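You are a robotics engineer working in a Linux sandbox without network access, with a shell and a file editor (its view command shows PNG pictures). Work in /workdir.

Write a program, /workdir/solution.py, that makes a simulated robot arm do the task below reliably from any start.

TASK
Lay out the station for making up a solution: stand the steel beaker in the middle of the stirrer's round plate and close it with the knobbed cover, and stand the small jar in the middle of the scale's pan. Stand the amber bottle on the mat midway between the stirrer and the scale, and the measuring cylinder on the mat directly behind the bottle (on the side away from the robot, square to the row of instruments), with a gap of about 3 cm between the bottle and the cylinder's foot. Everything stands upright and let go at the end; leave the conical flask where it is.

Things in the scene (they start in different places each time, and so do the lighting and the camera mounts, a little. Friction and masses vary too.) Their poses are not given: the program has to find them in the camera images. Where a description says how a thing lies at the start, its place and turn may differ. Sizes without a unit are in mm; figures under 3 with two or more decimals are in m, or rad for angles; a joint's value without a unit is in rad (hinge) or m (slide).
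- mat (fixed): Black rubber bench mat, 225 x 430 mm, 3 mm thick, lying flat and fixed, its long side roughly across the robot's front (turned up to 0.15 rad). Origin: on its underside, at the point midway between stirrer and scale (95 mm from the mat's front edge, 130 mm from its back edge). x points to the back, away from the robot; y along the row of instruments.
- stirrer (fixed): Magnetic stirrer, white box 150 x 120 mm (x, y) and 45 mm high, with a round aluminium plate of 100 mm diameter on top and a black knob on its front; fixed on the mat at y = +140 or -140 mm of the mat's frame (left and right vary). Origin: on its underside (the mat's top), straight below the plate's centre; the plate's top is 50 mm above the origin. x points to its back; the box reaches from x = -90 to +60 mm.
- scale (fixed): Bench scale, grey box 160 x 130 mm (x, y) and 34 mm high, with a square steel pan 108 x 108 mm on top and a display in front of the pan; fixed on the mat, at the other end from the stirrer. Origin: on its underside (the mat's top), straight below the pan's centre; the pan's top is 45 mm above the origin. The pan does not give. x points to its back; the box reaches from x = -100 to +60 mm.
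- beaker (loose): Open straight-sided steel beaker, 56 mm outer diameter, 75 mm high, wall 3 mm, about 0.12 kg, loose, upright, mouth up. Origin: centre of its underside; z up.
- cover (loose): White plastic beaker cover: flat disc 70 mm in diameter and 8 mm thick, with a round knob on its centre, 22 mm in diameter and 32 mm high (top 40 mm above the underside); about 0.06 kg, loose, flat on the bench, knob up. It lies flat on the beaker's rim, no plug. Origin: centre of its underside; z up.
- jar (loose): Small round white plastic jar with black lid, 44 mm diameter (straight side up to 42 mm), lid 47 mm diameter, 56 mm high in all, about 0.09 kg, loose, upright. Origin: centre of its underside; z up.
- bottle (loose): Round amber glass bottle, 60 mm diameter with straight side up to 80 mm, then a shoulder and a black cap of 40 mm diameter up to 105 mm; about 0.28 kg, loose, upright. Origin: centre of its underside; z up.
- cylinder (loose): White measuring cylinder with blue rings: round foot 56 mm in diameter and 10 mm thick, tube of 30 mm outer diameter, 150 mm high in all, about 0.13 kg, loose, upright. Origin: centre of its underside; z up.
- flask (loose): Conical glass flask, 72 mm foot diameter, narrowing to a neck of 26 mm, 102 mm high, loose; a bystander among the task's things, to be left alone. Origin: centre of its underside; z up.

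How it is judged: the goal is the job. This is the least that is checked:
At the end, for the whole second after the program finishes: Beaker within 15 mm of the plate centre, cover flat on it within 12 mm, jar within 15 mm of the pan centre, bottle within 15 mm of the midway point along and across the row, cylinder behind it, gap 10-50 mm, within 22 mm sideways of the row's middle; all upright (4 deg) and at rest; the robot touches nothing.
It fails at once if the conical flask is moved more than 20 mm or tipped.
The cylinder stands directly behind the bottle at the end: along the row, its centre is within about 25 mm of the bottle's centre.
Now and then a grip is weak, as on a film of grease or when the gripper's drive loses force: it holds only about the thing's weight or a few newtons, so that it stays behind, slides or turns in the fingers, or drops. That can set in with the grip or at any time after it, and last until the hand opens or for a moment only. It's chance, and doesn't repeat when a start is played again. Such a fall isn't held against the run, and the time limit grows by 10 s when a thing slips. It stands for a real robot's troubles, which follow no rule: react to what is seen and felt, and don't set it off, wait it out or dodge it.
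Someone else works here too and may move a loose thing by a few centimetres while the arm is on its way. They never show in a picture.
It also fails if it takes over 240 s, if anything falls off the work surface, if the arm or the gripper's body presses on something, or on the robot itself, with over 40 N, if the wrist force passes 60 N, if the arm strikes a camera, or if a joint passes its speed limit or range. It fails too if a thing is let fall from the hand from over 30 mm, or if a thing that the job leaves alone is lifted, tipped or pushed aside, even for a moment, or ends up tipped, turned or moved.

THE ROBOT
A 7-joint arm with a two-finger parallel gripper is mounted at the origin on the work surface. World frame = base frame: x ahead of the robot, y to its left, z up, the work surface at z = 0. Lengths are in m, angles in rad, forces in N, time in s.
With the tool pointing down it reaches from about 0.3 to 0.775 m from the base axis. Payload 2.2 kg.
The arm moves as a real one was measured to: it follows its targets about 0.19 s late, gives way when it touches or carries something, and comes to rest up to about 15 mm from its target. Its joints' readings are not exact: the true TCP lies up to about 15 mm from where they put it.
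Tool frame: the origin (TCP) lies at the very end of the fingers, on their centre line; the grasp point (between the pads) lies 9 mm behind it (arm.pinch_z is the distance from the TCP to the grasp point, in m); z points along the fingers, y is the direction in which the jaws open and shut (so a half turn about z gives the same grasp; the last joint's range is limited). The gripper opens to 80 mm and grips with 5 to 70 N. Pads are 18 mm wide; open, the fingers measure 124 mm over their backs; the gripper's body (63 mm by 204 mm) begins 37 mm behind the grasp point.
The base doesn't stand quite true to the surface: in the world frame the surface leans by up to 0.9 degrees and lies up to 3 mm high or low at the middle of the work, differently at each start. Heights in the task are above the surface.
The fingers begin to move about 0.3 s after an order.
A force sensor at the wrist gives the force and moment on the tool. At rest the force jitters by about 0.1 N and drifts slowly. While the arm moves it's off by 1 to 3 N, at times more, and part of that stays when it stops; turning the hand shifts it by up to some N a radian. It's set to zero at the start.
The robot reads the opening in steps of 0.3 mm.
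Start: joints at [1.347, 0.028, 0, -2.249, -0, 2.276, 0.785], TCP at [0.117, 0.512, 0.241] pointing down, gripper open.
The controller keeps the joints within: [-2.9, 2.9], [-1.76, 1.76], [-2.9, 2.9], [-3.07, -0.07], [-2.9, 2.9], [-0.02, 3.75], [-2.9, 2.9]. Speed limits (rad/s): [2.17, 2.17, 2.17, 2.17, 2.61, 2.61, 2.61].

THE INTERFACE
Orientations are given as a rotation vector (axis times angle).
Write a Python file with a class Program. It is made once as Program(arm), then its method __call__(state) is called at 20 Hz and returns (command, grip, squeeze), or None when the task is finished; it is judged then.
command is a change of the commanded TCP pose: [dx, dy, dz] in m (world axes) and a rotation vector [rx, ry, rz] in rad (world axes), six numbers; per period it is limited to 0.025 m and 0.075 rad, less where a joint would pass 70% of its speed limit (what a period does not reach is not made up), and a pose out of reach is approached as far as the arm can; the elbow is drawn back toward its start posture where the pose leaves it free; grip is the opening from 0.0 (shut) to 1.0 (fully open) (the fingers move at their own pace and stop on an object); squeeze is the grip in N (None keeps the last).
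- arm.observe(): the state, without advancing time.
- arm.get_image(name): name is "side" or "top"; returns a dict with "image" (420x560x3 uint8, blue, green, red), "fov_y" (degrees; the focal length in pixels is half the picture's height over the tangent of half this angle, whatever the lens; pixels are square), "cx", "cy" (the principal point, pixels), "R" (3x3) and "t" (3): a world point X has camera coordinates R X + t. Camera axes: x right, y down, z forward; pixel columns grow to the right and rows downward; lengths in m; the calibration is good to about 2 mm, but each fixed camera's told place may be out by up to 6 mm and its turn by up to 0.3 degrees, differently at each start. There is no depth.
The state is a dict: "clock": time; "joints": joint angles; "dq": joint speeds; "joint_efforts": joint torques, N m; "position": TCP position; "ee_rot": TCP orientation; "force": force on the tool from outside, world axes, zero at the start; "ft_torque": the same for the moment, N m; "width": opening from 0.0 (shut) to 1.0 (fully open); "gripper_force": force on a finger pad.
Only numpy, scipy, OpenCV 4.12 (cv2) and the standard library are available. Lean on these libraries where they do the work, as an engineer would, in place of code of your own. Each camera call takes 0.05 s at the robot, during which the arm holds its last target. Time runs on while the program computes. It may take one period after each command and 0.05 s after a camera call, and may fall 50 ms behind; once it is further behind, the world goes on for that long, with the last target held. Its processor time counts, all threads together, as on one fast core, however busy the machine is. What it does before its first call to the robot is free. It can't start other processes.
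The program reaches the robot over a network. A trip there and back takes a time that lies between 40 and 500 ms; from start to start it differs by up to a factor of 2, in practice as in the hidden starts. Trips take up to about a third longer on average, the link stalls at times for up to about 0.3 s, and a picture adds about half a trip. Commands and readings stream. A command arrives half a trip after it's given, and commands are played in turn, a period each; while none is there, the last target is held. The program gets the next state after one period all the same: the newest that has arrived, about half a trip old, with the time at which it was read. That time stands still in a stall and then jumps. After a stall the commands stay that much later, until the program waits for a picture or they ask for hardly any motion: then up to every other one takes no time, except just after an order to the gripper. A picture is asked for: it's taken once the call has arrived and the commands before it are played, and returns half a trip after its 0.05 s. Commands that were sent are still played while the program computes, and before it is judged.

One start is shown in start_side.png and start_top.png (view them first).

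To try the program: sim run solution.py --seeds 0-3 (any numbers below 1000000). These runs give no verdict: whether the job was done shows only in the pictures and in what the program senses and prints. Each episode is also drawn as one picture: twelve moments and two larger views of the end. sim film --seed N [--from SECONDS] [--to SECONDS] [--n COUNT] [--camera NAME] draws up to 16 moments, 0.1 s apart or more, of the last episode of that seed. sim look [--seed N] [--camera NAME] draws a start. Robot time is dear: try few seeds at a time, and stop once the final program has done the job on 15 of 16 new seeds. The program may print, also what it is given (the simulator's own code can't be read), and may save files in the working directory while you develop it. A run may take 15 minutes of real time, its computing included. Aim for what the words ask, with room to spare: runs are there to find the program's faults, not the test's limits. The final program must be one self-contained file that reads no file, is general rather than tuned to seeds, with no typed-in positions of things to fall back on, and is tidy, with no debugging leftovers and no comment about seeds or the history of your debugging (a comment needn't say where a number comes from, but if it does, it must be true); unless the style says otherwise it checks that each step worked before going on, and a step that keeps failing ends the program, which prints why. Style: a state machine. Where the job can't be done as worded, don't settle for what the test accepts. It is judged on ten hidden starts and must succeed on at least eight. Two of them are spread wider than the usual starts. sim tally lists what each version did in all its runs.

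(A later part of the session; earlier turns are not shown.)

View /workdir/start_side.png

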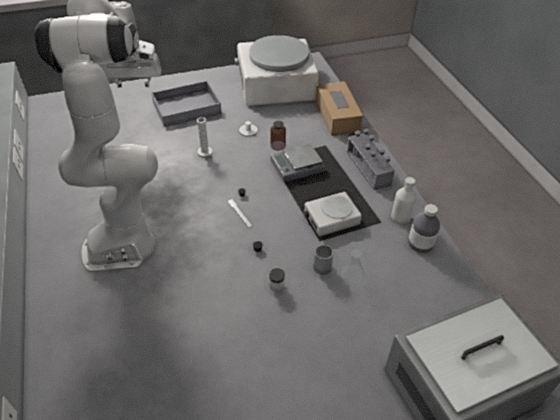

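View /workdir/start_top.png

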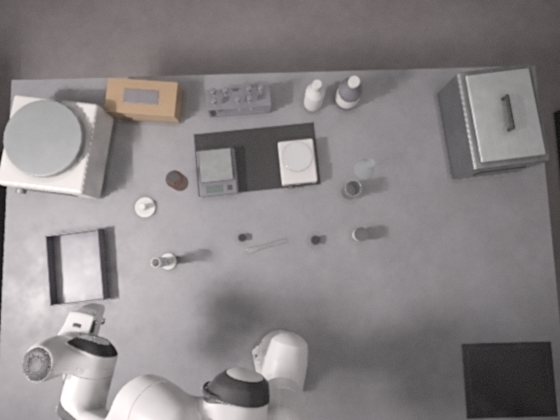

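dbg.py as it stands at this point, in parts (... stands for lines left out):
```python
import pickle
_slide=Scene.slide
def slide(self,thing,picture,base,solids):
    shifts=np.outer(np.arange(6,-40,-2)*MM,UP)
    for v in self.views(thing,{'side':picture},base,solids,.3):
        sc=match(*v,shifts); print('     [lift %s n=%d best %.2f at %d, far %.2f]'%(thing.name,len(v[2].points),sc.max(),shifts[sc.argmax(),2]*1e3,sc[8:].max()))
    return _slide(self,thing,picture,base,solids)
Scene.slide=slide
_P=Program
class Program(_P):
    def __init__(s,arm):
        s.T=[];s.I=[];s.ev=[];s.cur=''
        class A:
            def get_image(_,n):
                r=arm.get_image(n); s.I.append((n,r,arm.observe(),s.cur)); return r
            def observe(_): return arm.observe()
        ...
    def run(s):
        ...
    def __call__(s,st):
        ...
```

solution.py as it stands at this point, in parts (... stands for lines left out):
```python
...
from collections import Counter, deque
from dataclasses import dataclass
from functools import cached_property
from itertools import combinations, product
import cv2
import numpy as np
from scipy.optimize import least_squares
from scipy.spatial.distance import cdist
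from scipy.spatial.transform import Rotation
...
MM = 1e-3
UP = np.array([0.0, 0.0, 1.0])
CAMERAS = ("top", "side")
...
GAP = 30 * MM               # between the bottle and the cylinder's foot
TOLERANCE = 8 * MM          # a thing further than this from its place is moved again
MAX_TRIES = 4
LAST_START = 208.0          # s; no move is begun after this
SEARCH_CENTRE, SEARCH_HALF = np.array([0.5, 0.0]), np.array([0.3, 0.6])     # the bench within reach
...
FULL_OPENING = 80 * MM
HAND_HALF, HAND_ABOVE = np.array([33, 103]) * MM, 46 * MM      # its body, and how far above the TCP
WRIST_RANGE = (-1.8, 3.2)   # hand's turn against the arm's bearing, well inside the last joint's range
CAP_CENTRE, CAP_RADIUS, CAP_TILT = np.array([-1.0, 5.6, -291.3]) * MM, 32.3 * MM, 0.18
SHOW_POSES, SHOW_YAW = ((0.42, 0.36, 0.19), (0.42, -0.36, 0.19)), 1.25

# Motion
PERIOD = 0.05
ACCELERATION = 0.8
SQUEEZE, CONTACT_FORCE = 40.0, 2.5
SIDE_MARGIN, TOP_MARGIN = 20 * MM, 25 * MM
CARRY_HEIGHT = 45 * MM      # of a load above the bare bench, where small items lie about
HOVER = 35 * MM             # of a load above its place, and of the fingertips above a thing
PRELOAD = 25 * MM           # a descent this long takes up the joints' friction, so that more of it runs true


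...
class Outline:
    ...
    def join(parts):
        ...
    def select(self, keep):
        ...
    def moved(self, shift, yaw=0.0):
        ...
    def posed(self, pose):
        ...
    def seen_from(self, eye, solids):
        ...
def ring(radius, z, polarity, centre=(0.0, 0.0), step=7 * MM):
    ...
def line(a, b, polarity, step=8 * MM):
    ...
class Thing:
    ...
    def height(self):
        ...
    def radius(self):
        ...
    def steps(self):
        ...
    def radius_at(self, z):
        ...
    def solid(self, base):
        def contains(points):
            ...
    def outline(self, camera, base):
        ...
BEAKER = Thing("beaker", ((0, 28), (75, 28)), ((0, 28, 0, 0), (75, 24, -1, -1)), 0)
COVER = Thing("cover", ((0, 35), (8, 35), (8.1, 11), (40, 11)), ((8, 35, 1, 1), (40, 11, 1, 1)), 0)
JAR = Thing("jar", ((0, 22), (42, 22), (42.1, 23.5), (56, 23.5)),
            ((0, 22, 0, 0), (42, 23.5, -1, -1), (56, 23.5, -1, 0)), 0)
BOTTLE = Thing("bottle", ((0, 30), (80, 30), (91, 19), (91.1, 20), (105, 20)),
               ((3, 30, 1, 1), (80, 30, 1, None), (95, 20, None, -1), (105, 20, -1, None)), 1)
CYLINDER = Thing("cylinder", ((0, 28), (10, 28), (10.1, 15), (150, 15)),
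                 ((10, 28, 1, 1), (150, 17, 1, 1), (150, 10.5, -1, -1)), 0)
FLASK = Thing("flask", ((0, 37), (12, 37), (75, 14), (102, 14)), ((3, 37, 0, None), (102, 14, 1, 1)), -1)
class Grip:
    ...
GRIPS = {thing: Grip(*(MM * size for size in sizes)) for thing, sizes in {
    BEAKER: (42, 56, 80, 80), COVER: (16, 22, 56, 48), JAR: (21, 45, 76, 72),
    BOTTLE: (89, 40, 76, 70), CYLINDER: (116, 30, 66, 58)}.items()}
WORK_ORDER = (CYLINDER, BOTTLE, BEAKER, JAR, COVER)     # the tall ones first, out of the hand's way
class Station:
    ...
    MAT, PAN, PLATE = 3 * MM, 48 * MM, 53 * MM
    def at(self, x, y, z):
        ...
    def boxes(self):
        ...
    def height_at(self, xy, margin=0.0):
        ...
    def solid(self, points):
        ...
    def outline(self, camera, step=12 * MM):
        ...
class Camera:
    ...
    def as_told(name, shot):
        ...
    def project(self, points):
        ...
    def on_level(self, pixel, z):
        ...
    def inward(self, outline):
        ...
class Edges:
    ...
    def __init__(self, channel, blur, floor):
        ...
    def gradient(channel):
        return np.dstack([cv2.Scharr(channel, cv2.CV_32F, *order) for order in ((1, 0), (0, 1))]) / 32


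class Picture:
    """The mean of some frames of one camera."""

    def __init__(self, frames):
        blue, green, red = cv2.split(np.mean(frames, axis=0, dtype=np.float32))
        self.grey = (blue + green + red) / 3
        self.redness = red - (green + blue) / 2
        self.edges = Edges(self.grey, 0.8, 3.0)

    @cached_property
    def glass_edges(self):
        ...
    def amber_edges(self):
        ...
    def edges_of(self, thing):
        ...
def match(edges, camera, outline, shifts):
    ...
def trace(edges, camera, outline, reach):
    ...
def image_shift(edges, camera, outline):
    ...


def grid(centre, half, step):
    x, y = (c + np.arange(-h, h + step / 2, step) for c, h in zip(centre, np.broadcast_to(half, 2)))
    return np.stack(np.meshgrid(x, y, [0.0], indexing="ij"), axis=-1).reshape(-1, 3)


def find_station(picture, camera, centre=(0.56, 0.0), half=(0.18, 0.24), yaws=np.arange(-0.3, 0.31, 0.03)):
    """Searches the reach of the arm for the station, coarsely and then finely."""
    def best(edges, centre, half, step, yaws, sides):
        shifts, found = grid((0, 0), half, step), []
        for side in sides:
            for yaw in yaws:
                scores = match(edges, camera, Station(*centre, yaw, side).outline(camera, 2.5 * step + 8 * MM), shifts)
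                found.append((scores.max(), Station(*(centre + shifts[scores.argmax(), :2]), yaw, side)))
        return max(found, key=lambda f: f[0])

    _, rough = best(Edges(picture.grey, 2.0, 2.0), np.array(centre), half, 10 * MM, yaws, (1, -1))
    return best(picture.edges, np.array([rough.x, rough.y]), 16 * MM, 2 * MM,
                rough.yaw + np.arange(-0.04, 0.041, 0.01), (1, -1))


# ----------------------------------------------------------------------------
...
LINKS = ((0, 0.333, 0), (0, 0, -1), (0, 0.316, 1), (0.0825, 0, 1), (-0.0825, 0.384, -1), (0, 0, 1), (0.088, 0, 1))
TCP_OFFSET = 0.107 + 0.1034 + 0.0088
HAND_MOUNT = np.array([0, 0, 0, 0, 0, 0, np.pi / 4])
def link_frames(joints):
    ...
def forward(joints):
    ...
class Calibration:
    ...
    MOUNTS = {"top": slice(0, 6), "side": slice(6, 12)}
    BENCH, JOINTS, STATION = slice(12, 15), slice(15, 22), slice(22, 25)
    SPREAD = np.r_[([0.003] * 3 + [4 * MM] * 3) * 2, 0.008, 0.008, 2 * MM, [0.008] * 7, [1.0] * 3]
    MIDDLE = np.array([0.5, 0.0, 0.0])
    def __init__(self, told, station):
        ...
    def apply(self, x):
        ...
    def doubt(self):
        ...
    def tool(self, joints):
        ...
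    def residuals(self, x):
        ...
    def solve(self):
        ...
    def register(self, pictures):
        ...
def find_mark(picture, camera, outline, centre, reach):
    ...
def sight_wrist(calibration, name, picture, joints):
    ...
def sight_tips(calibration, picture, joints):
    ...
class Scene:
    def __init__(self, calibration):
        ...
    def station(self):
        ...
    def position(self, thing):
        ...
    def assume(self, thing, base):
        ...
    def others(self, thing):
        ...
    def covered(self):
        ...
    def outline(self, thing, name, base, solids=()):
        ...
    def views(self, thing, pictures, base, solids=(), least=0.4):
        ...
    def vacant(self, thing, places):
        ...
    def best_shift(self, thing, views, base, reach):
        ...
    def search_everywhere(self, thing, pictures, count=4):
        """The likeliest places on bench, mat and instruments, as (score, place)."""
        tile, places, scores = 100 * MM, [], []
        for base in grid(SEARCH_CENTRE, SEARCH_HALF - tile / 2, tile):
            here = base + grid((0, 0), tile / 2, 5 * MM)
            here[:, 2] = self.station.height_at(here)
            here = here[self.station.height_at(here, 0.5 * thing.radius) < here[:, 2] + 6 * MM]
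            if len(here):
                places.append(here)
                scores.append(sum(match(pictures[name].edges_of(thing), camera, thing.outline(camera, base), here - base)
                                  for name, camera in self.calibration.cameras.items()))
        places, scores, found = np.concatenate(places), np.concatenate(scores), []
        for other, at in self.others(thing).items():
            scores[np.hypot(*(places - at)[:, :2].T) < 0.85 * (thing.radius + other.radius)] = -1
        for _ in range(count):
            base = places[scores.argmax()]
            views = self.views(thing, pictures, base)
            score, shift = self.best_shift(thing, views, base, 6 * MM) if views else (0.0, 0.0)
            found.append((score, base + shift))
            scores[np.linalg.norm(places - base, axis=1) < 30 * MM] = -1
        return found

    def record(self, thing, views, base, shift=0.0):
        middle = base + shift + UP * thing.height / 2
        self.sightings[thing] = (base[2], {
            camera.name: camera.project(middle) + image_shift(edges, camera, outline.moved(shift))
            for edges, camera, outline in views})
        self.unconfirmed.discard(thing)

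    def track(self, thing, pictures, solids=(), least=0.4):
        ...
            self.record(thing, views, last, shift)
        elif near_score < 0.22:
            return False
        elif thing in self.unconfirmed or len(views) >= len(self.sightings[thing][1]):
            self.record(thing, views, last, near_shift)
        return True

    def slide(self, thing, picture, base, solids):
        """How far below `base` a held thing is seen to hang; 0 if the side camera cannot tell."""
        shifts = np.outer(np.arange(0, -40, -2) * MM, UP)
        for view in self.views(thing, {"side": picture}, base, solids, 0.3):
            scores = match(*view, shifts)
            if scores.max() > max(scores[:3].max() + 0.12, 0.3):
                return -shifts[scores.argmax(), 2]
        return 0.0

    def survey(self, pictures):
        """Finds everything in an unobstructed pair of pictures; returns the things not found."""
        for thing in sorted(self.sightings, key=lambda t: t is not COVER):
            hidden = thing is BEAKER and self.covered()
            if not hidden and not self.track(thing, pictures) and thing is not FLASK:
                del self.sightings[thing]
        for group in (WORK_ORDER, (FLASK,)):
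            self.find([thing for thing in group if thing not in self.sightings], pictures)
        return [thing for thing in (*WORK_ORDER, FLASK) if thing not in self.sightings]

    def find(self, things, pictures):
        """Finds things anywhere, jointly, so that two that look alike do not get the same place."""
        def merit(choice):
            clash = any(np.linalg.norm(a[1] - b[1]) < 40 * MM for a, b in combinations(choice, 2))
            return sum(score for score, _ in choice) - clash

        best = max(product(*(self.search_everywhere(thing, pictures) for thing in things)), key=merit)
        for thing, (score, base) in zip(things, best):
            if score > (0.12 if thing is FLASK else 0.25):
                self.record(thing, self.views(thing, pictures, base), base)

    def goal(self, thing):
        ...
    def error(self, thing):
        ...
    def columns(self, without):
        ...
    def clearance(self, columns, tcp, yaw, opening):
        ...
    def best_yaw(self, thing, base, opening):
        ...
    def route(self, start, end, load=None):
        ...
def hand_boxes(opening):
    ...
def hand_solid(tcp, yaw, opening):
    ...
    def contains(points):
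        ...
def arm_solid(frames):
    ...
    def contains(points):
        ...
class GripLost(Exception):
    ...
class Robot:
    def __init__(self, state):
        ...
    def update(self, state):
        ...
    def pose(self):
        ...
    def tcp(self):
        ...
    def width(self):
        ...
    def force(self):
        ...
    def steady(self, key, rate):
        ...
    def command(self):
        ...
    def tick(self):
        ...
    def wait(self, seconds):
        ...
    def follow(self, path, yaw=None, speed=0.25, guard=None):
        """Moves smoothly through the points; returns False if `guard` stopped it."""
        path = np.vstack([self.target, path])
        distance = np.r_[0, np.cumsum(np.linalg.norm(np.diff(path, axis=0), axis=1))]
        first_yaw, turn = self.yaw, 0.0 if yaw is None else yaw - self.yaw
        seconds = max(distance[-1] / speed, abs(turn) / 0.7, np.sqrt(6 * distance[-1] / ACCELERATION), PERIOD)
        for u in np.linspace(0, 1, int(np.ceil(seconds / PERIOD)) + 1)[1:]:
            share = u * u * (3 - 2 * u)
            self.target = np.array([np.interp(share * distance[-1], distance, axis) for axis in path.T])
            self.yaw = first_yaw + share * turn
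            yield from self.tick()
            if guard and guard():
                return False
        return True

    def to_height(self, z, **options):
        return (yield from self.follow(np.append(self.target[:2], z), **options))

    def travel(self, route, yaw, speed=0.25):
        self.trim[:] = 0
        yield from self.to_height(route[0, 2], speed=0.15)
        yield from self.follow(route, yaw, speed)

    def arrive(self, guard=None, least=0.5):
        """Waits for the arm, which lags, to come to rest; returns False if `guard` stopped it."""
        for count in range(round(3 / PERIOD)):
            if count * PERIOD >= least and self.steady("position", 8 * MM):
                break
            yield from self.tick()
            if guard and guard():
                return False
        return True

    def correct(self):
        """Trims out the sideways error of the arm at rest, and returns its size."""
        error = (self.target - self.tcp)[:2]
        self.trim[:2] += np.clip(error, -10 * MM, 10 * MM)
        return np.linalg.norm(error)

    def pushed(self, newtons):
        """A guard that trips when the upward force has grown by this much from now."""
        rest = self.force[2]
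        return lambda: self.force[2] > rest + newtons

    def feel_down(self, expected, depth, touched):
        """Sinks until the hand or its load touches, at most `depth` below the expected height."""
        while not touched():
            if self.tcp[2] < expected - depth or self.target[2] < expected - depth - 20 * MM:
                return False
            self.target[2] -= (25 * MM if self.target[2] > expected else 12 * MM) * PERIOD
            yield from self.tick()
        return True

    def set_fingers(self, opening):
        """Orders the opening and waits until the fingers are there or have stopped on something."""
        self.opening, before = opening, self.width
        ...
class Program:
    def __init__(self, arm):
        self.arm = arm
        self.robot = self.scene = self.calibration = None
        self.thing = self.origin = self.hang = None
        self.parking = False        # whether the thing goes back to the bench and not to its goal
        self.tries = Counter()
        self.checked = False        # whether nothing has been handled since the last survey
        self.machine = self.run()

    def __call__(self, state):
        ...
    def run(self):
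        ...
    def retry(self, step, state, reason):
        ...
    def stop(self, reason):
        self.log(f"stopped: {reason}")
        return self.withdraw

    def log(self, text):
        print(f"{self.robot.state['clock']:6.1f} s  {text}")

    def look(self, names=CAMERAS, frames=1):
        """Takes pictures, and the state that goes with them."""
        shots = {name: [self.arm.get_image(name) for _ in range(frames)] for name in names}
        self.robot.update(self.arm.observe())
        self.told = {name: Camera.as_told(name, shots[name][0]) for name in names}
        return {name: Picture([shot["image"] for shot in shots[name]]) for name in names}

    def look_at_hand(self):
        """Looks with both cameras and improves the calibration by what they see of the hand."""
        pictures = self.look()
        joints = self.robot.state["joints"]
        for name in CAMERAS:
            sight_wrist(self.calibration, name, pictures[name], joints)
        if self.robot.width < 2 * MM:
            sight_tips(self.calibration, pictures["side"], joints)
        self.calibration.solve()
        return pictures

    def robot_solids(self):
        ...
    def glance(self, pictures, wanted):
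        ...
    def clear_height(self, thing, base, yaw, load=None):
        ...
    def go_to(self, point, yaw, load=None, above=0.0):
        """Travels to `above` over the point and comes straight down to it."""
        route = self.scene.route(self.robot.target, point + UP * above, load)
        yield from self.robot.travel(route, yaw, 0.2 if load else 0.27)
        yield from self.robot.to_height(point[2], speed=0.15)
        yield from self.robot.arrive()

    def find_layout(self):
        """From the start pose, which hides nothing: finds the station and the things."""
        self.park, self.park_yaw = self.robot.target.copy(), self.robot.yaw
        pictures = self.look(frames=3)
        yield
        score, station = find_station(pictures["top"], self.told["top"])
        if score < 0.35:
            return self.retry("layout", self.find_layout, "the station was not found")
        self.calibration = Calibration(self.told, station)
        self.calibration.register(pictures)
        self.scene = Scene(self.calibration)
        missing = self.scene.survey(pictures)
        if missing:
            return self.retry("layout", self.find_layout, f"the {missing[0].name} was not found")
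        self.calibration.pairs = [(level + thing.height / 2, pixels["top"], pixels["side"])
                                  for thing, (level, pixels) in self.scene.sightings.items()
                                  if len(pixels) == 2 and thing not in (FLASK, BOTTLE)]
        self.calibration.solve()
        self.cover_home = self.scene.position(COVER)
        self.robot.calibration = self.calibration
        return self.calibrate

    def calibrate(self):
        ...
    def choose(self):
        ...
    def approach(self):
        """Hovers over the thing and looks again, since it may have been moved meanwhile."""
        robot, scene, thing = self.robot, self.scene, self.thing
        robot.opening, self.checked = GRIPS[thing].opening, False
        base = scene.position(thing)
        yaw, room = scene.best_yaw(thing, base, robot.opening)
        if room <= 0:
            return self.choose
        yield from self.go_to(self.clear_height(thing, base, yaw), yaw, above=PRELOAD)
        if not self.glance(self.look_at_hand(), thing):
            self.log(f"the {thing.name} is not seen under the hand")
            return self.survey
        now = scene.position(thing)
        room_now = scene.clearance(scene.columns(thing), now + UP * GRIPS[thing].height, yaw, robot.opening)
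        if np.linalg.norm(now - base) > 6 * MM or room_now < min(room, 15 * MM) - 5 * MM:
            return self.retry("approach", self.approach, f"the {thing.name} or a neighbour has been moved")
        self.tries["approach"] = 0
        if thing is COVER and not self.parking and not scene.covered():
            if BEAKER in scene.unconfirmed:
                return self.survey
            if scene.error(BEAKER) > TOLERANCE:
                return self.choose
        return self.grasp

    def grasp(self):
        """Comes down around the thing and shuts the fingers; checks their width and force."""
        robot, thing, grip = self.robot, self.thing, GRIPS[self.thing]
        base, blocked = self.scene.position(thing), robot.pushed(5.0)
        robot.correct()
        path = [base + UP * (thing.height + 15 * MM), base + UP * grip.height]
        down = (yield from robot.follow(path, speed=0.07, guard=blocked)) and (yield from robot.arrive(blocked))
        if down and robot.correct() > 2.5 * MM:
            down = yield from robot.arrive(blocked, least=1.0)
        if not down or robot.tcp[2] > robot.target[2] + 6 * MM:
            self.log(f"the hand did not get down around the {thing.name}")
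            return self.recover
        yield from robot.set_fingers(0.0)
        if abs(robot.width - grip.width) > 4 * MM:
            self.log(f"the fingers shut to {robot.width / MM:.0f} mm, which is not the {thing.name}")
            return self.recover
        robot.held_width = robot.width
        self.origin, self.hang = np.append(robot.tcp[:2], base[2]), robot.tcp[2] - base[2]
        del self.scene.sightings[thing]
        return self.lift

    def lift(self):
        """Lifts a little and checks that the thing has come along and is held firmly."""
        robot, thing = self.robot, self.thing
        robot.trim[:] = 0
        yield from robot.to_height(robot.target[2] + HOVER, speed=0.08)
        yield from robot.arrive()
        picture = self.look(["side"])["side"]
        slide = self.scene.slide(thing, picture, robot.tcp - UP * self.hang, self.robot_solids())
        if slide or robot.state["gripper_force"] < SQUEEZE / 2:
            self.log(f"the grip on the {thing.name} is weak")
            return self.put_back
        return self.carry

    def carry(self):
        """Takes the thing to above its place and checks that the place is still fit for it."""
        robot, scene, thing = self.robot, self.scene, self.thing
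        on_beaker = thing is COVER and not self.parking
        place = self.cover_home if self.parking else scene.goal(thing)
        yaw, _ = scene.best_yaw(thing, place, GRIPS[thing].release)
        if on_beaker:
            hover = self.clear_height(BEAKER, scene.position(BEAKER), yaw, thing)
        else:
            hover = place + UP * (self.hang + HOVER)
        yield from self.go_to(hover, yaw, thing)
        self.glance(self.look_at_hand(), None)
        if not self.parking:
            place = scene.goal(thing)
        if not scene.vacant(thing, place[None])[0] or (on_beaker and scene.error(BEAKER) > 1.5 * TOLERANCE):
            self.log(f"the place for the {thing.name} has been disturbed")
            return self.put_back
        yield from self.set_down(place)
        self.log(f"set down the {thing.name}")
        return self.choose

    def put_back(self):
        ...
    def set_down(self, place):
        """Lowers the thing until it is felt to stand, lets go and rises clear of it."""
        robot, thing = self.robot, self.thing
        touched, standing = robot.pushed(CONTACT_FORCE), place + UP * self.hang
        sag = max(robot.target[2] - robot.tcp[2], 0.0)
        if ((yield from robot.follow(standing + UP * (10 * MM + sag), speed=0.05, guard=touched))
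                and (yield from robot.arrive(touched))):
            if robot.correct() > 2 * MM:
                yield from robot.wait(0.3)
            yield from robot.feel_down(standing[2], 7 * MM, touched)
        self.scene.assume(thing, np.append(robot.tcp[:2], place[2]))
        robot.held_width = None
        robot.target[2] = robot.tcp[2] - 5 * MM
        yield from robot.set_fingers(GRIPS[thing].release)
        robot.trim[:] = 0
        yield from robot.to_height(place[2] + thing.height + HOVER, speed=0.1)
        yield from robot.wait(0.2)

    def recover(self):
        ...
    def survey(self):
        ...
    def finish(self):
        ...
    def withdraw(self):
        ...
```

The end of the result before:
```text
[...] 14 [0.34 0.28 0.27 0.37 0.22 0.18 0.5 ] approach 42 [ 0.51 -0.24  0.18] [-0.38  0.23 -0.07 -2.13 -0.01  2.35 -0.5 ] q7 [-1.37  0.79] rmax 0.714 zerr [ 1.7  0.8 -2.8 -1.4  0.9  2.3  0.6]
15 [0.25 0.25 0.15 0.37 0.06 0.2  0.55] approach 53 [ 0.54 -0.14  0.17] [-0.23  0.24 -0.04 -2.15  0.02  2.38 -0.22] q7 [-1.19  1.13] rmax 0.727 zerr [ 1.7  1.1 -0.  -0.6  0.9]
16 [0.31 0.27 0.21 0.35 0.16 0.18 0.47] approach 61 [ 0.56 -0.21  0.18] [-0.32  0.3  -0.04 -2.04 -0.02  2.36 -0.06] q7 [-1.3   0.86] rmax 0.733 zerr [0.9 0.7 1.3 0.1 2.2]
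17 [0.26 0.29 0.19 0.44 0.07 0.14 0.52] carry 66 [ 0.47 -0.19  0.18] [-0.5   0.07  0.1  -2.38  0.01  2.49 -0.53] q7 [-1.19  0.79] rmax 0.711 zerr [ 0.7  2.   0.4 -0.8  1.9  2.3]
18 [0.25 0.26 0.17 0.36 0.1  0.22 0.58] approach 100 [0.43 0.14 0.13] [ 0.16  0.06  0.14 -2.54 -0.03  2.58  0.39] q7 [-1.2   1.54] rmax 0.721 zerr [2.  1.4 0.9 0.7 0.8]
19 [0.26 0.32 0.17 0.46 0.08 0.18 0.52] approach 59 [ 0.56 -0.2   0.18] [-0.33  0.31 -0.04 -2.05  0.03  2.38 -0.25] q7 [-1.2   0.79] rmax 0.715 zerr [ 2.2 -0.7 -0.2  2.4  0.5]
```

```bash
cd /workdir; cp solution.py v9.py; python3 - <<'E'
s=open('solution.py').read()
def rep(a,b):
    global s
    assert s.count(a)==1,(a,s.count(a)); s=s.replace(a,b)
def cut(a,b,new):
    global s
    assert s.count(a)==1,(a,s.count(a))
    i=s.index(a); j=s.index(b,i) if b else len(s); s=s[:i]+new+s[j:]
rep('''        seconds = max(distance[-1] / speed, abs(turn) / 0.7, np.sqrt(6 * distance[-1] / ACCELERATION), PERIOD)
''','''        swing = np.arctan2(path[-1, 1], path[-1, 0]) - np.arctan2(path[0, 1], path[0, 0])
        if np.hypot(*path[:, :2].T).max() > STRETCHED:
            speed = min(speed, 0.16)
        seconds = max(distance[-1] / speed, abs(turn - swing) / TURN_RATE, abs(swing) / TURN_RATE,
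                      np.sqrt(6 * distance[-1] / ACCELERATION), PERIOD)
''')
rep("ACCELERATION = 0.8\n","ACCELERATION, TURN_RATE = 0.8, 0.75\nSTRETCHED = 0.745           # beyond this radius the elbow turns fast, so the hand goes slower\n")
cut('    def arrive(','    def pushed(','''    def arrive(self, guard=None, least=0.5):
        """Waits for the arm, which lags, to come to rest; returns False if `guard` stopped it."""
        for count in range(round(2.5 / PERIOD)):
            near = np.linalg.norm(self.target - self.tcp) < NEAR
            if count * PERIOD >= least and near and self.steady("position", 8 * MM):
                break
            yield from self.tick()
            if guard and guard():
                return False
        return True

    def make_up(self):
        """At rest in free air: commands anew any motion that the controller has cut short."""
        turn = Rotation.from_rotvec(self.state["ee_rot"])
        if np.linalg.norm(self.target - self.tcp) > NEAR or (turn * self.commanded_turn.inv()).magnitude() > 0.1:
            self.commanded, self.commanded_turn = self.state["position"].copy(), turn
            yield from self.arrive(least=1.0)

    def correct(self, offset=np.zeros(3), gain=1.0):
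        """Trims out the sideways error, at rest, of a point at `offset` in the tool frame; returns its size."""
        error = (self.target - self.tcp - self.pose()[:3, :3] @ offset)[:2]
        self.trim[:2] += np.clip(gain * error, -10 * MM, 10 * MM)
        return np.linalg.norm(error)

    def weak(self):
        return self.state["gripper_force"] < SQUEEZE / 2

''')
rep("SQUEEZE, CONTACT_FORCE =","NEAR = 13 * MM              # friction and load keep the arm no further than this from its target\nSQUEEZE, CONTACT_FORCE =")
rep('''        yield from self.robot.arrive()

''','''        yield from self.robot.arrive()
        yield from self.robot.make_up()

''')
rep("if robot.correct() > 2 * MM:","if robot.correct(self.underside, gain=1.4) > 2 * MM:")
rep('''        del self.scene.sightings[thing]
        return self.lift''','''        self.underside = robot.pose()[:3, :3].T @ (-self.hang * UP)
        del self.scene.sightings[thing]
        return self.lift''')
rep("        self.thing = self.origin = self.hang = None\n","""        self.park = self.park_yaw = self.cover_home = None
        self.thing = self.origin = None     # what is being moved, and from where
        self.hang = self.underside = None   # its underside: how far below the TCP, and in the tool frame
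""")
cut('''        yield from robot.to_height(robot.target[2] + HOVER''','    def carry(','''        firm = ((yield from robot.to_height(robot.target[2] + HOVER, speed=0.08, guard=robot.weak))
                and (yield from robot.arrive(robot.weak)))
        if firm:
            picture = self.look(["side"])["side"]
            firm = not self.scene.has_slid(thing, picture, robot.tcp - UP * self.hang, self.robot_solids())
        if not firm:
            self.log(f"the grip on the {thing.name} is weak")
            return self.put_back
        return self.carry

''')
cut('    def slide(','    def survey(self, pictures)','''    def has_slid(self, thing, picture, base, solids):
        """Whether the side camera sees a held thing hang clearly lower than `base`."""
        shifts = np.outer(np.arange(4, -40, -2) * MM, UP)
        for view in self.views(thing, {"side": picture}, base, solids, 0.3):
            scores = match(*view, shifts)
            return scores.max() > max(scores[shifts[:, 2] > -5 * MM].max() + 0.12, 0.25)
        return False

''')
rep('''        self.glance(self.look_at_hand(), None)
''','''        if robot.weak():
            self.log(f"the grip on the {thing.name} has weakened")
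        else:
            self.glance(self.look_at_hand(), None)
''')
rep('''            hidden = thing is BEAKER and self.covered()
            if not hidden and not self.track(thing, pictures) and thing is not FLASK:
                del self.sightings[thing]
''','''XX''')
rep('''        for thing in sorted(self.sightings, key=lambda t: t is not COVER):
XX''','''        if COVER not in self.sightings or not self.track(COVER, pictures):      # first, as it may hide the beaker
            self.sightings.pop(COVER, None)
            self.find([COVER], pictures)
        for thing in list(self.sightings):
            if thing is COVER or (thing is BEAKER and self.covered()):
                continue
            if not self.track(thing, pictures) and thing is not FLASK:
                del self.sightings[thing]
''')
cut('''        for _ in range(count):
            base = places[''','    def record(','''        likely = []
        for _ in range(count):
            likely.append((places[scores.argmax()], 6 * MM))
            scores[np.linalg.norm(places - likely[-1][0], axis=1) < 30 * MM] = -1
        if thing is COVER and BEAKER in self.sightings:
            likely.append((self.goal(COVER), 30 * MM))
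        found = []
        for base, reach in likely:
            views = self.views(thing, pictures, base)
            score, shift = self.best_shift(thing, views, base, reach) if views else (0.0, 0.0)
            found.append((score, base + shift))
        return found

''')
rep("places, scores, found = np.concatenate(places), np.concatenate(scores), []","places, scores = np.concatenate(places), np.concatenate(scores)")
rep("(0.12 if thing is FLASK else 0.25)","(0.12 if thing is FLASK else 0.22)")
rep("robot.opening, self.checked = GRIPS[thing].opening, False","robot.opening = GRIPS[thing].opening")
rep("if not self.glance(self.look_at_hand(), thing):","if not self.glance(self.look_at_hand(), thing) and not self.checked:")
rep('''        robot.correct()
        path =''','''        self.checked = False
        robot.correct()
        path =''')
cut('    def look(self, names','    def look_at_hand(','''    def look(self, names=CAMERAS, frames=1):
        """Takes pictures, and the state that goes with them."""
        pictures = {name: Picture(name, [self.arm.get_image(name) for _ in range(frames)]) for name in names}
        self.robot.update(self.arm.observe())
        return pictures

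''')
rep('''    def __init__(self, frames):
        blue, green, red = cv2.split(np.mean(frames, axis=0, dtype=np.float32))
''','''    def __init__(self, name, shots):
        self.told = Camera.as_told(name, shots[0])
        blue, green, red = cv2.split(np.mean([shot["image"] for shot in shots], axis=0, dtype=np.float32))
''')
rep('find_station(pictures["top"], self.told["top"])','find_station(pictures["top"])')
rep('Calibration(self.told, station)','Calibration({name: pictures[name].told for name in CAMERAS}, station)')
cut('def find_station(','    def best(','''def find_station(picture):
    """Searches the bench ahead of the arm for the station, coarsely and then finely: (score, station)."""
    camera = picture.told

''')
rep("np.array(centre), half, 10 * MM, yaws, (1, -1))","SEARCH_CENTRE, SEARCH_HALF / [1.2, 2.4], 10 * MM,\n                    np.arange(-0.3, 0.31, 0.03))")
rep("rough.yaw + np.arange(-0.04, 0.041, 0.01), (1, -1))","rough.yaw + np.arange(-0.04, 0.041, 0.01))")
rep("step, yaws, sides):","step, yaws):")
cut('''        for side in sides:''','        return max(found','''        for side, yaw in product((1, -1), yaws):
            outline = Station(*centre, yaw, side).outline(camera, 2.5 * step + 8 * MM)
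            scores = match(edges, camera, outline, shifts)
            found.append((scores.max(), Station(*(centre + shifts[scores.argmax(), :2]), yaw, side)))
''')
open('solution.py','w').write(s)
s=open('dbg.py').read(); s=s[:s.index('_slide=')]+s[s.index('_P=Program'):]; open('dbg.py','w').write(s)
E
cat solution.py; awk 'length>120{print FILENAME": "FNR": "length}' solution.py
```

```text
"""Lays out the station for making up a solution.

Things are found by matching their known outlines to edges in both cameras. The same pictures,
sightings of the hand and one touch of the scale's pan calibrate cameras and arm against each
other. A state machine then moves one thing at a time and checks the result by sight.
"""
from collections import Counter, deque
from dataclasses import dataclass
from functools import cached_property
from itertools import combinations, product

import cv2
import numpy as np
from scipy.optimize import least_squares
from scipy.spatial.distance import cdist
from scipy.spatial.transform import Rotation

cv2.setNumThreads(1)

MM = 1e-3
UP = np.array([0.0, 0.0, 1.0])
CAMERAS = ("top", "side")

# The job
GAP = 30 * MM               # between the bottle and the cylinder's foot
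TOLERANCE = 8 * MM          # a thing further than this from its place is moved again
MAX_TRIES = 4
LAST_START = 208.0          # s; no move is begun after this
SEARCH_CENTRE, SEARCH_HALF = np.array([0.5, 0.0]), np.array([0.3, 0.6])     # the bench within reach

# The hand
FULL_OPENING = 80 * MM
HAND_HALF, HAND_ABOVE = np.array([33, 103]) * MM, 46 * MM      # its body, and how far above the TCP
WRIST_RANGE = (-1.8, 3.2)   # hand's turn against the arm's bearing, well inside the last joint's range
CAP_CENTRE, CAP_RADIUS, CAP_TILT = np.array([-1.0, 5.6, -291.3]) * MM, 32.3 * MM, 0.18
SHOW_POSES, SHOW_YAW = ((0.42, 0.36, 0.19), (0.42, -0.36, 0.19)), 1.25

# Motion
PERIOD = 0.05
ACCELERATION, TURN_RATE = 0.8, 0.75
STRETCHED = 0.745           # beyond this radius the elbow turns fast, so the hand goes slower
NEAR = 13 * MM              # friction and load keep the arm no further than this from its target
SQUEEZE, CONTACT_FORCE = 40.0, 2.5
SIDE_MARGIN, TOP_MARGIN = 20 * MM, 25 * MM
CARRY_HEIGHT = 45 * MM      # of a load above the bare bench, where small items lie about
HOVER = 35 * MM             # of a load above its place, and of the fingertips above a thing
PRELOAD = 25 * MM           # a descent this long takes up the joints' friction, so that more of it runs true


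# ----------------------------------------------------------------------------
# Shapes. An outline is a row of (point, tangent, polarity) samples. Polarity is
# +1 where the inside is the brighter, -1 where it is the darker, 0 if either.
# ----------------------------------------------------------------------------

@dataclass
class Outline:
    points: np.ndarray
    tangents: np.ndarray    # the inside lies to the left, seen from the camera
    polarity: np.ndarray

    @staticmethod
    def join(parts):
        return Outline(*(np.concatenate([getattr(p, f) for p in parts])
                         for f in ("points", "tangents", "polarity")))

    def select(self, keep):
        return Outline(self.points[keep], self.tangents[keep], self.polarity[keep])

    def moved(self, shift, yaw=0.0):
        turn = Rotation.from_euler("z", yaw)
        return Outline(turn.apply(self.points) + shift, turn.apply(self.tangents), self.polarity)

    def posed(self, pose):
        return Outline(self.points @ pose[:3, :3].T + pose[:3, 3], self.tangents @ pose[:3, :3].T, self.polarity)

    def seen_from(self, eye, solids):
        """The samples that none of the solids (point -> bool functions) hides."""
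        ray = eye - self.points
        ray /= np.linalg.norm(ray, axis=1, keepdims=True)
        along = self.points[:, None] + ray[:, None] * np.r_[2:120:4, 120:240:10, 240:900:40][:, None] * MM
        return self.select(~np.any([solid(along).any(axis=1) for solid in solids], axis=0))


def ring(radius, z, polarity, centre=(0.0, 0.0), step=7 * MM):
    angle = np.linspace(0, 2 * np.pi, max(10, int(2 * np.pi * radius / step)), endpoint=False)
    c, s, zero = np.cos(angle), np.sin(angle), np.zeros(len(angle))
    return Outline(np.c_[centre[0] + radius * c, centre[1] + radius * s, zero + z],
                   np.c_[-s, c, zero], zero + polarity)


def line(a, b, polarity, step=8 * MM):
    a, b = np.asarray(a, float), np.asarray(b, float)
    length = np.linalg.norm(b - a)
    count = max(1, int(length / step))
    share = (np.arange(count)[:, None] + 0.5) / count
    return Outline(a + share * (b - a), np.tile((b - a) / length, (count, 1)), np.full(count, polarity))


@dataclass(frozen=True, eq=False)
class Thing:
    """An upright solid of revolution; sizes in mm."""
    name: str
    profile: tuple      # (height, radius) from bottom to top
    rings: tuple        # (height, radius, polarity from above, polarity from the side)
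    flank: int          # polarity of the silhouette's sides

    @property
    def height(self):
        return self.profile[-1][0] * MM

    @property
    def radius(self):
        return max(r for _, r in self.profile) * MM

    @property
    def steps(self):
        """The profile in pieces, with the sloping ones cut up."""
        heights = np.union1d([z for z, _ in self.profile], np.arange(0, self.profile[-1][0], 25))
        points = list(zip(heights, np.interp(heights, *np.array(self.profile).T)))
        return list(zip(points, points[1:]))

    def radius_at(self, z):
        heights, radii = np.array(self.profile).T * MM
        return np.interp(z, heights, radii, left=0, right=0)

    def solid(self, base):
        def contains(points):
            d = points - base
            return np.hypot(d[..., 0], d[..., 1]) < self.radius_at(d[..., 2]) - 0.5 * MM
        return contains

    def outline(self, camera, base):
        column = CAMERAS.index(camera.name)
        parts = [ring(r * MM, z * MM, polarity[column])
                 for z, r, *polarity in self.rings if polarity[column] is not None]
        view = camera.eye - base
        for (z0, r0), (z1, r1) in zip(self.profile, self.profile[1:]):
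            if z1 - z0 < 12:
                continue
            grazing = (r0 * MM + (r1 - r0) / (z1 - z0) * (view[2] - z0 * MM)) / np.hypot(*view[:2])
            if abs(grazing) >= 1:
                continue
            for side in (1, -1):
                angle = np.arctan2(view[1], view[0]) + side * np.arccos(grazing)
                out = np.array([np.cos(angle), np.sin(angle), 0.0])
                ends = [(r0 * out + z0 * UP) * MM, (r1 * out + z1 * UP) * MM]
                parts.append(line(*ends[::side], self.flank, 8 * MM if camera.name == "side" else 25 * MM))
        return Outline.join(parts).moved(base).seen_from(camera.eye, [self.solid(base)])


BEAKER = Thing("beaker", ((0, 28), (75, 28)), ((0, 28, 0, 0), (75, 24, -1, -1)), 0)
COVER = Thing("cover", ((0, 35), (8, 35), (8.1, 11), (40, 11)), ((8, 35, 1, 1), (40, 11, 1, 1)), 0)
JAR = Thing("jar", ((0, 22), (42, 22), (42.1, 23.5), (56, 23.5)),
            ((0, 22, 0, 0), (42, 23.5, -1, -1), (56, 23.5, -1, 0)), 0)
BOTTLE = Thing("bottle", ((0, 30), (80, 30), (91, 19), (91.1, 20), (105, 20)),
               ((3, 30, 1, 1), (80, 30, 1, None), (95, 20, None, -1), (105, 20, -1, None)), 1)
CYLINDER = Thing("cylinder", ((0, 28), (10, 28), (10.1, 15), (150, 15)),
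                 ((10, 28, 1, 1), (150, 17, 1, 1), (150, 10.5, -1, -1)), 0)
FLASK = Thing("flask", ((0, 37), (12, 37), (75, 14), (102, 14)), ((3, 37, 0, None), (102, 14, 1, 1)), -1)


@dataclass(frozen=True)
class Grip:
    height: float       # of the TCP above the thing's underside
    width: float        # of the thing between the pads
    opening: float      # on the way down
    release: float      # on the way back up


GRIPS = {thing: Grip(*(MM * size for size in sizes)) for thing, sizes in {
    BEAKER: (42, 56, 80, 80), COVER: (16, 22, 56, 48), JAR: (21, 45, 76, 72),
    BOTTLE: (89, 40, 76, 70), CYLINDER: (116, 30, 66, 58)}.items()}
WORK_ORDER = (CYLINDER, BOTTLE, BEAKER, JAR, COVER)     # the tall ones first, out of the hand's way


@dataclass
class Station:
    """The mat with its two instruments; `side` is the sign of the stirrer's y on the mat."""
    x: float
    y: float
    yaw: float
    side: int

    MAT, PAN, PLATE = 3 * MM, 48 * MM, 53 * MM

    def at(self, x, y, z):
        return Rotation.from_euler("z", self.yaw).apply(np.transpose([x, y, z])) + [self.x, self.y, 0.0]

    def boxes(self):
        """(x0, x1, y0, y1, top, polarity of the top) of mat, stirrer, scale and pan, in the mat's frame."""
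        y = 140 * self.side
        return [(-95 * MM, 130 * MM, -215 * MM, 215 * MM, self.MAT, -1),
                (-90 * MM, 60 * MM, (y - 60) * MM, (y + 60) * MM, 48 * MM, 1),
                (-100 * MM, 60 * MM, (-y - 65) * MM, (-y + 65) * MM, 37 * MM, 0),
                (-54 * MM, 54 * MM, (-y - 54) * MM, (-y + 54) * MM, self.PAN, 0)]

    def height_at(self, xy, margin=0.0):
        """Height of what lies under the given points: bench, mat or instrument."""
        dx, dy = xy[..., 0] - self.x, xy[..., 1] - self.y
        x, y = np.cos(self.yaw) * dx + np.sin(self.yaw) * dy, np.cos(self.yaw) * dy - np.sin(self.yaw) * dx
        height = self.PLATE * (np.hypot(x, y - 140 * MM * self.side) < 50 * MM + margin)
        for x0, x1, y0, y1, top, _ in self.boxes():
            inside = (x > x0 - margin) & (x < x1 + margin) & (y > y0 - margin) & (y < y1 + margin)
            height = np.maximum(height, top * inside)
        return height

    def solid(self, points):
        return points[..., 2] < self.height_at(points) - 0.5 * MM

    def outline(self, camera, step=12 * MM):
        parts = [ring(50 * MM, self.PLATE, 0, (0.0, 140 * MM * self.side), step)]
        for x0, x1, y0, y1, top, polarity in self.boxes():
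            corners = [(x0, y0, top), (x1, y0, top), (x1, y1, top), (x0, y1, top)]
            parts += [line(corners[i - 1], corners[i], polarity, step) for i in range(4)]
        return Outline.join(parts).moved([self.x, self.y, 0.0], self.yaw).seen_from(camera.eye, [self.solid])


# ----------------------------------------------------------------------------
# Cameras and pictures
# ----------------------------------------------------------------------------

@dataclass
class Camera:
    name: str
    focal: float
    centre: np.ndarray
    rotation: np.ndarray
    eye: np.ndarray

    @staticmethod
    def as_told(name, shot):
        focal = shot["image"].shape[0] / 2 / np.tan(np.radians(shot["fov_y"]) / 2)
        rotation = np.array(shot["R"])
        return Camera(name, focal, np.array([shot["cx"], shot["cy"]]), rotation, -rotation.T @ shot["t"])

    def project(self, points):
        local = (points - self.eye) @ self.rotation.T
        return local[..., :2] / local[..., 2:] * self.focal + self.centre

    def on_level(self, pixel, z):
        ray = np.append((pixel - self.centre) / self.focal, 1.0) @ self.rotation
        return self.eye + ray * (z - self.eye[2]) / ray[2]

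    def inward(self, outline):
        """Unit normals of the outline in the picture, pointing to its inside."""
        d = self.project(outline.points + MM * outline.tangents) - self.project(outline.points)
        return np.c_[d[:, 1], -d[:, 0]] / np.linalg.norm(d, axis=1, keepdims=True)


class Edges:
    """Gradients of one channel: `sharp` as they are, `scaled` by the strongest nearby,
    so that faint edges above the noise floor count like strong ones."""

    def __init__(self, channel, blur, floor):
        self.sharp, smooth = (self.gradient(cv2.GaussianBlur(channel, (0, 0), b)) for b in (0.75 * blur, blur))
        peak = cv2.dilate(cv2.magnitude(*cv2.split(smooth)), np.ones((3, 3), np.uint8))
        self.scaled = smooth / np.hypot(peak, floor)[..., None]
        self.floor = floor

    @staticmethod
    def gradient(channel):
        return np.dstack([cv2.Scharr(channel, cv2.CV_32F, *order) for order in ((1, 0), (0, 1))]) / 32


class Picture:
    """The mean of some frames of one camera."""

    def __init__(self, name, shots):
        self.told = Camera.as_told(name, shots[0])
        blue, green, red = cv2.split(np.mean([shot["image"] for shot in shots], axis=0, dtype=np.float32))
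        self.grey = (blue + green + red) / 3
        self.redness = red - (green + blue) / 2
        self.edges = Edges(self.grey, 0.8, 3.0)

    @cached_property
    def glass_edges(self):
        return Edges(self.grey, 0.7, 0.8)

    @cached_property
    def amber_edges(self):
        return Edges(self.redness, 0.9, 1.2)

    def edges_of(self, thing):
        """Clear glass has faint edges; amber glass on the black mat stands out by colour only."""
        return self.glass_edges if thing is FLASK else self.amber_edges if thing is BOTTLE else self.edges


def match(edges, camera, outline, shifts):
    """How well the edge map bears the outline out, about 0 to 1, for each shift of the outline."""
    local = ((outline.points - camera.eye) @ camera.rotation.T).astype(np.float32)
    moves = (shifts @ camera.rotation.T).astype(np.float32)
    scale = np.float32(camera.focal) / (local[:, 2] + moves[:, 2:])
    u, v = ((local[:, i] + moves[:, i:i + 1]) * scale + np.float32(camera.centre[i]) for i in (0, 1))
    g = cv2.remap(edges.scaled, u, v, cv2.INTER_LINEAR)
    nx, ny = camera.inward(outline).astype(np.float32).T
    across, along = g[..., 0] * nx + g[..., 1] * ny, g[..., 0] * ny - g[..., 1] * nx
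    agree = np.where(outline.polarity == 0, np.abs(across), across * outline.polarity.astype(np.float32))
    return (np.maximum(agree, 0) ** 2 - along ** 2).mean(axis=1)


def trace(edges, camera, outline, reach):
    """Finds the edges within `reach` pixels of the outline: (points, their pixels, normals)."""
    normals = camera.inward(outline)
    offsets = np.arange(-reach, reach + 0.01, 0.1)
    pixels = camera.project(outline.points)[:, None] + normals[:, None] * offsets[:, None]
    gradient = cv2.remap(edges.sharp, pixels.astype(np.float32), None, cv2.INTER_CUBIC)
    across = np.einsum("ijk,ik->ij", gradient, normals)
    strength = np.where(outline.polarity[:, None] == 0, np.abs(across), across * outline.polarity[:, None])
    rows, best = np.arange(len(normals)), strength.argmax(axis=1)
    peak = strength[rows, best]
    good = ((best > 0) & (best < len(offsets) - 1) & (peak > 0.7 * edges.floor)
            & (peak > 0.85 * np.linalg.norm(gradient[rows, best], axis=1)))
    return outline.points[good], pixels[rows, best][good], normals[good]


def image_shift(edges, camera, outline):
    """The sub-pixel shift that lays the outline on the picture's edges."""
    shift = np.zeros(2)
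    for reach in (2.0, 1.3):
        moved = Camera(camera.name, camera.focal, camera.centre + shift, camera.rotation, camera.eye)
        points, pixels, normals = trace(edges, moved, outline, reach)
        gaps = np.sum((pixels - moved.project(points)) * normals, axis=1)
        shift = shift + least_squares(lambda s: np.r_[normals @ s - gaps, 0.3 * s], np.zeros(2),
                                      loss="soft_l1", f_scale=0.3).x
    return shift


def grid(centre, half, step):
    x, y = (c + np.arange(-h, h + step / 2, step) for c, h in zip(centre, np.broadcast_to(half, 2)))
    return np.stack(np.meshgrid(x, y, [0.0], indexing="ij"), axis=-1).reshape(-1, 3)
< truncated lines 331-880 >
...urns the next state.
# ----------------------------------------------------------------------------

class Program:
    def __init__(self, arm):
        self.arm = arm
        self.robot = self.scene = self.calibration = None
        self.park = self.park_yaw = self.cover_home = None
        self.thing = self.origin = None     # what is being moved, and from where
        self.hang = self.underside = None   # its underside: how far below the TCP, and in the tool frame
        self.parking = False        # whether the thing goes back to the bench and not to its goal
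        self.tries = Counter()
        self.checked = False        # whether nothing has been handled since the last survey
        self.machine = self.run()

    def __call__(self, state):
        self.robot = self.robot or Robot(state)
        self.robot.update(state)
        try:
            next(self.machine)
        except StopIteration:
            return None
        return self.robot.command(), self.robot.opening / FULL_OPENING, SQUEEZE

    def run(self):
        state = self.find_layout
        while state:
            try:
                state = yield from state()
            except GripLost:
                state = self.recover

    def retry(self, step, state, reason):
        """The state to go on with after a failed step, or the end if that step keeps failing."""
        self.tries[step] += 1
        self.log(reason)
        return state if self.tries[step] < MAX_TRIES else self.stop(f"{reason}, {MAX_TRIES} times")

    def stop(self, reason):
        self.log(f"stopped: {reason}")
        return self.withdraw

    def log(self, text):
        print(f"{self.robot.state['clock']:6.1f} s  {text}")

    def look(self, names=CAMERAS, frames=1):
        """Takes pictures, and the state that goes with them."""
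        pictures = {name: Picture(name, [self.arm.get_image(name) for _ in range(frames)]) for name in names}
        self.robot.update(self.arm.observe())
        return pictures

    def look_at_hand(self):
        """Looks with both cameras and improves the calibration by what they see of the hand."""
        pictures = self.look()
        joints = self.robot.state["joints"]
        for name in CAMERAS:
            sight_wrist(self.calibration, name, pictures[name], joints)
        if self.robot.width < 2 * MM:
            sight_tips(self.calibration, pictures["side"], joints)
        self.calibration.solve()
        return pictures

    def robot_solids(self):
        robot = self.robot
        return [hand_solid(robot.tcp, robot.yaw, robot.width), arm_solid(link_frames(robot.state["joints"]))]

    def glance(self, pictures, wanted):
        """Updates the things that are in plain view; says whether the wanted one was seen."""
        scene, solids = self.scene, self.robot_solids()
        if self.robot.held_width:
            solids.append(self.thing.solid(self.robot.tcp - UP * self.hang))
        seen = [thing for thing in WORK_ORDER
                if thing in scene.sightings and not (thing is BEAKER and scene.covered())
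                and scene.track(thing, pictures, solids, 0.5 if thing is wanted else 0.8)]
        return wanted in seen

    def clear_height(self, thing, base, yaw, load=None):
        """The lowest TCP position over a thing that leaves the side camera a good view of it."""
        unhidden = self.scene.outline(thing, "side", base)[1]
        for gap in np.arange(HOVER, 140 * MM, 15 * MM):
            over = base + UP * (thing.height + gap)
            tcp = over + UP * self.hang if load else over
            solids = [hand_solid(tcp, yaw, self.robot.opening)] + ([load.solid(over)] if load else [])
            if self.scene.outline(thing, "side", base, solids)[1] > 0.85 * unhidden:
                break
        return tcp

    def go_to(self, point, yaw, load=None, above=0.0):
        """Travels to `above` over the point and comes straight down to it."""
        route = self.scene.route(self.robot.target, point + UP * above, load)
        yield from self.robot.travel(route, yaw, 0.2 if load else 0.27)
        yield from self.robot.to_height(point[2], speed=0.15)
        yield from self.robot.arrive()
        yield from self.robot.make_up()

    def find_layout(self):
        """From the start pose, which hides nothing: finds the station and the things."""
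        self.park, self.park_yaw = self.robot.target.copy(), self.robot.yaw
        pictures = self.look(frames=3)
        yield
        score, station = find_station(pictures["top"])
        if score < 0.35:
            return self.retry("layout", self.find_layout, "the station was not found")
        self.calibration = Calibration({name: pictures[name].told for name in CAMERAS}, station)
        self.calibration.register(pictures)
        self.scene = Scene(self.calibration)
        missing = self.scene.survey(pictures)
        if missing:
            return self.retry("layout", self.find_layout, f"the {missing[0].name} was not found")
        self.calibration.pairs = [(level + thing.height / 2, pixels["top"], pixels["side"])
                                  for thing, (level, pixels) in self.scene.sightings.items()
                                  if len(pixels) == 2 and thing not in (FLASK, BOTTLE)]
        self.calibration.solve()
        self.cover_home = self.scene.position(COVER)
        self.robot.calibration = self.calibration
        return self.calibrate

    def calibrate(self):
        """Shows the shut hand to the cameras left and right, and touches the scale's pan between."""
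        robot = self.robot
        robot.opening = 0.0
        for spot in (SHOW_POSES[0], None, SHOW_POSES[1]):
            if spot is None:
                pan = self.scene.goal(JAR)
                yield from self.go_to(pan + UP * 28 * MM, SHOW_YAW)
                if not (yield from robot.feel_down(pan[2], 22 * MM, robot.pushed(CONTACT_FORCE))):
                    return self.retry("calibrate", self.calibrate, "the pan was not felt")
                yield from robot.wait(0.2)
                self.calibration.touches.append((robot.state["joints"], pan[2]))
            else:
                yield from self.go_to(np.array(spot), SHOW_YAW)
            self.look_at_hand()
        if sum(name == "top" for name, *_ in self.calibration.marks) < 2:
            return self.retry("calibrate", self.calibrate, "the wrist was not seen")
        return self.choose

    def choose(self):
        """Picks the next thing to move: the first in order that is astray and has room around it."""
        yield
        scene = self.scene
        astray = [thing for thing in WORK_ORDER if scene.error(thing) > TOLERANCE]
        if not astray:
            return self.finish if self.checked else self.survey
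        if self.robot.state["clock"] > LAST_START:
            return self.stop(f"no time is left for the {astray[0].name}")
        self.parking = BEAKER in astray and scene.covered()
        if self.parking:
            ready = [COVER]
        else:
            ready = [thing for thing in astray if not (thing is COVER and BEAKER in astray)
                     and scene.vacant(thing, scene.goal(thing)[None])[0]]
        room = {thing: min(scene.best_yaw(thing, scene.position(thing), GRIPS[thing].opening)[1], 12 * MM)
                for thing in ready}
        if not ready or max(room.values()) <= 0:
            return self.retry("room", self.survey, f"there is no room to move the {astray[0].name}")
        self.thing = max(ready, key=room.get)
        self.tries[self.thing] += 1
        if self.tries[self.thing] > MAX_TRIES:
            return self.stop(f"the {self.thing.name} is not in place after {MAX_TRIES} tries")
        return self.approach

    def approach(self):
        """Hovers over the thing and looks again, since it may have been moved meanwhile."""
        robot, scene, thing = self.robot, self.scene, self.thing
        robot.opening = GRIPS[thing].opening
        base = scene.position(thing)
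        yaw, room = scene.best_yaw(thing, base, robot.opening)
        if room <= 0:
            return self.choose
        yield from self.go_to(self.clear_height(thing, base, yaw), yaw, above=PRELOAD)
        if not self.glance(self.look_at_hand(), thing) and not self.checked:
            self.log(f"the {thing.name} is not seen under the hand")
            return self.survey
        now = scene.position(thing)
        room_now = scene.clearance(scene.columns(thing), now + UP * GRIPS[thing].height, yaw, robot.opening)
        if np.linalg.norm(now - base) > 6 * MM or room_now < min(room, 15 * MM) - 5 * MM:
            return self.retry("approach", self.approach, f"the {thing.name} or a neighbour has been moved")
        self.tries["approach"] = 0
        if thing is COVER and not self.parking and not scene.covered():
            if BEAKER in scene.unconfirmed:
                return self.survey
            if scene.error(BEAKER) > TOLERANCE:
                return self.choose
        return self.grasp

    def grasp(self):
        """Comes down around the thing and shuts the fingers; checks their width and force."""
        robot, thing, grip = self.robot, self.thing, GRIPS[self.thing]
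        base, blocked = self.scene.position(thing), robot.pushed(5.0)
        self.checked = False
        robot.correct()
        path = [base + UP * (thing.height + 15 * MM), base + UP * grip.height]
        down = (yield from robot.follow(path, speed=0.07, guard=blocked)) and (yield from robot.arrive(blocked))
        if down and robot.correct() > 2.5 * MM:
            down = yield from robot.arrive(blocked, least=1.0)
        if not down or robot.tcp[2] > robot.target[2] + 6 * MM:
            self.log(f"the hand did not get down around the {thing.name}")
            return self.recover
        yield from robot.set_fingers(0.0)
        if abs(robot.width - grip.width) > 4 * MM:
            self.log(f"the fingers shut to {robot.width / MM:.0f} mm, which is not the {thing.name}")
            return self.recover
        robot.held_width = robot.width
        self.origin, self.hang = np.append(robot.tcp[:2], base[2]), robot.tcp[2] - base[2]
        self.underside = robot.pose()[:3, :3].T @ (-self.hang * UP)
        del self.scene.sightings[thing]
        return self.lift

    def lift(self):
        """Lifts a little and checks that the thing has come along and is held firmly."""
        robot, thing = self.robot, self.thing
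        robot.trim[:] = 0
        firm = ((yield from robot.to_height(robot.target[2] + HOVER, speed=0.08, guard=robot.weak))
                and (yield from robot.arrive(robot.weak)))
        if firm:
            picture = self.look(["side"])["side"]
            firm = not self.scene.has_slid(thing, picture, robot.tcp - UP * self.hang, self.robot_solids())
        if not firm:
            self.log(f"the grip on the {thing.name} is weak")
            return self.put_back
        return self.carry

    def carry(self):
        """Takes the thing to above its place and checks that the place is still fit for it."""
        robot, scene, thing = self.robot, self.scene, self.thing
        on_beaker = thing is COVER and not self.parking
        place = self.cover_home if self.parking else scene.goal(thing)
        yaw, _ = scene.best_yaw(thing, place, GRIPS[thing].release)
        if on_beaker:
            hover = self.clear_height(BEAKER, scene.position(BEAKER), yaw, thing)
        else:
            hover = place + UP * (self.hang + HOVER)
        yield from self.go_to(hover, yaw, thing)
        if robot.weak():
            self.log(f"the grip on the {thing.name} has weakened")
        else:
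            self.glance(self.look_at_hand(), None)
        if not self.parking:
            place = scene.goal(thing)
        if not scene.vacant(thing, place[None])[0] or (on_beaker and scene.error(BEAKER) > 1.5 * TOLERANCE):
            self.log(f"the place for the {thing.name} has been disturbed")
            return self.put_back
        yield from self.set_down(place)
        self.log(f"set down the {thing.name}")
        return self.choose

    def put_back(self):
        """Returns the thing to where it was taken from, to be gripped anew."""
        hover = self.origin + UP * (self.hang + HOVER)
        if np.linalg.norm((hover - self.robot.target)[:2]) > 15 * MM:
            yaw, _ = self.scene.best_yaw(self.thing, self.origin, GRIPS[self.thing].release)
            yield from self.go_to(hover, yaw, self.thing)
        yield from self.set_down(self.origin)
        return self.choose

    def set_down(self, place):
        """Lowers the thing until it is felt to stand, lets go and rises clear of it."""
        robot, thing = self.robot, self.thing
        touched, standing = robot.pushed(CONTACT_FORCE), place + UP * self.hang
        sag = max(robot.target[2] - robot.tcp[2], 0.0)
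        if ((yield from robot.follow(standing + UP * (10 * MM + sag), speed=0.05, guard=touched))
                and (yield from robot.arrive(touched))):
            if robot.correct(self.underside, gain=1.4) > 2 * MM:
                yield from robot.wait(0.3)
            yield from robot.feel_down(standing[2], 7 * MM, touched)
        self.scene.assume(thing, np.append(robot.tcp[:2], place[2]))
        robot.held_width = None
        robot.target[2] = robot.tcp[2] - 5 * MM
        yield from robot.set_fingers(GRIPS[thing].release)
        robot.trim[:] = 0
        yield from robot.to_height(place[2] + thing.height + HOVER, speed=0.1)
        yield from robot.wait(0.2)

    def recover(self):
        """After a missed or lost grip: opens, rises and takes stock."""
        robot = self.robot
        was_held, robot.held_width = robot.held_width, None
        robot.target[2] = max(robot.target[2], robot.tcp[2])
        if was_held:
            self.log(f"the {self.thing.name} slipped in the fingers")
            yield from robot.wait(0.8)
            if robot.width > 4 * MM:
                robot.held_width = robot.width
                return self.put_back
        else:
            yield from robot.set_fingers(GRIPS[self.thing].opening)
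        robot.trim[:] = 0
        yield from robot.to_height(max(robot.target[2], self.park[2]), speed=0.12)
        return self.survey

    def survey(self):
        """Takes the arm out of both cameras' view and finds everything anew."""
        yield from self.go_to(self.park, self.park_yaw)
        missing = self.scene.survey(self.look())
        if missing:
            return self.retry("survey", self.survey, f"the {missing[0].name} is not seen standing anywhere")
        self.checked = True
        return self.choose

    def finish(self):
        yield
        self.log("done; off by " + ", ".join(f"{t.name} {self.scene.error(t) / MM:.1f} mm" for t in WORK_ORDER))

    def withdraw(self):
        yield from self.robot.wait(0.5)
solution.py: 443: 131
solution.py: 561: 121
solution.py: 693: 122
solution.py: 702: 153
solution.py: 721: 141
```

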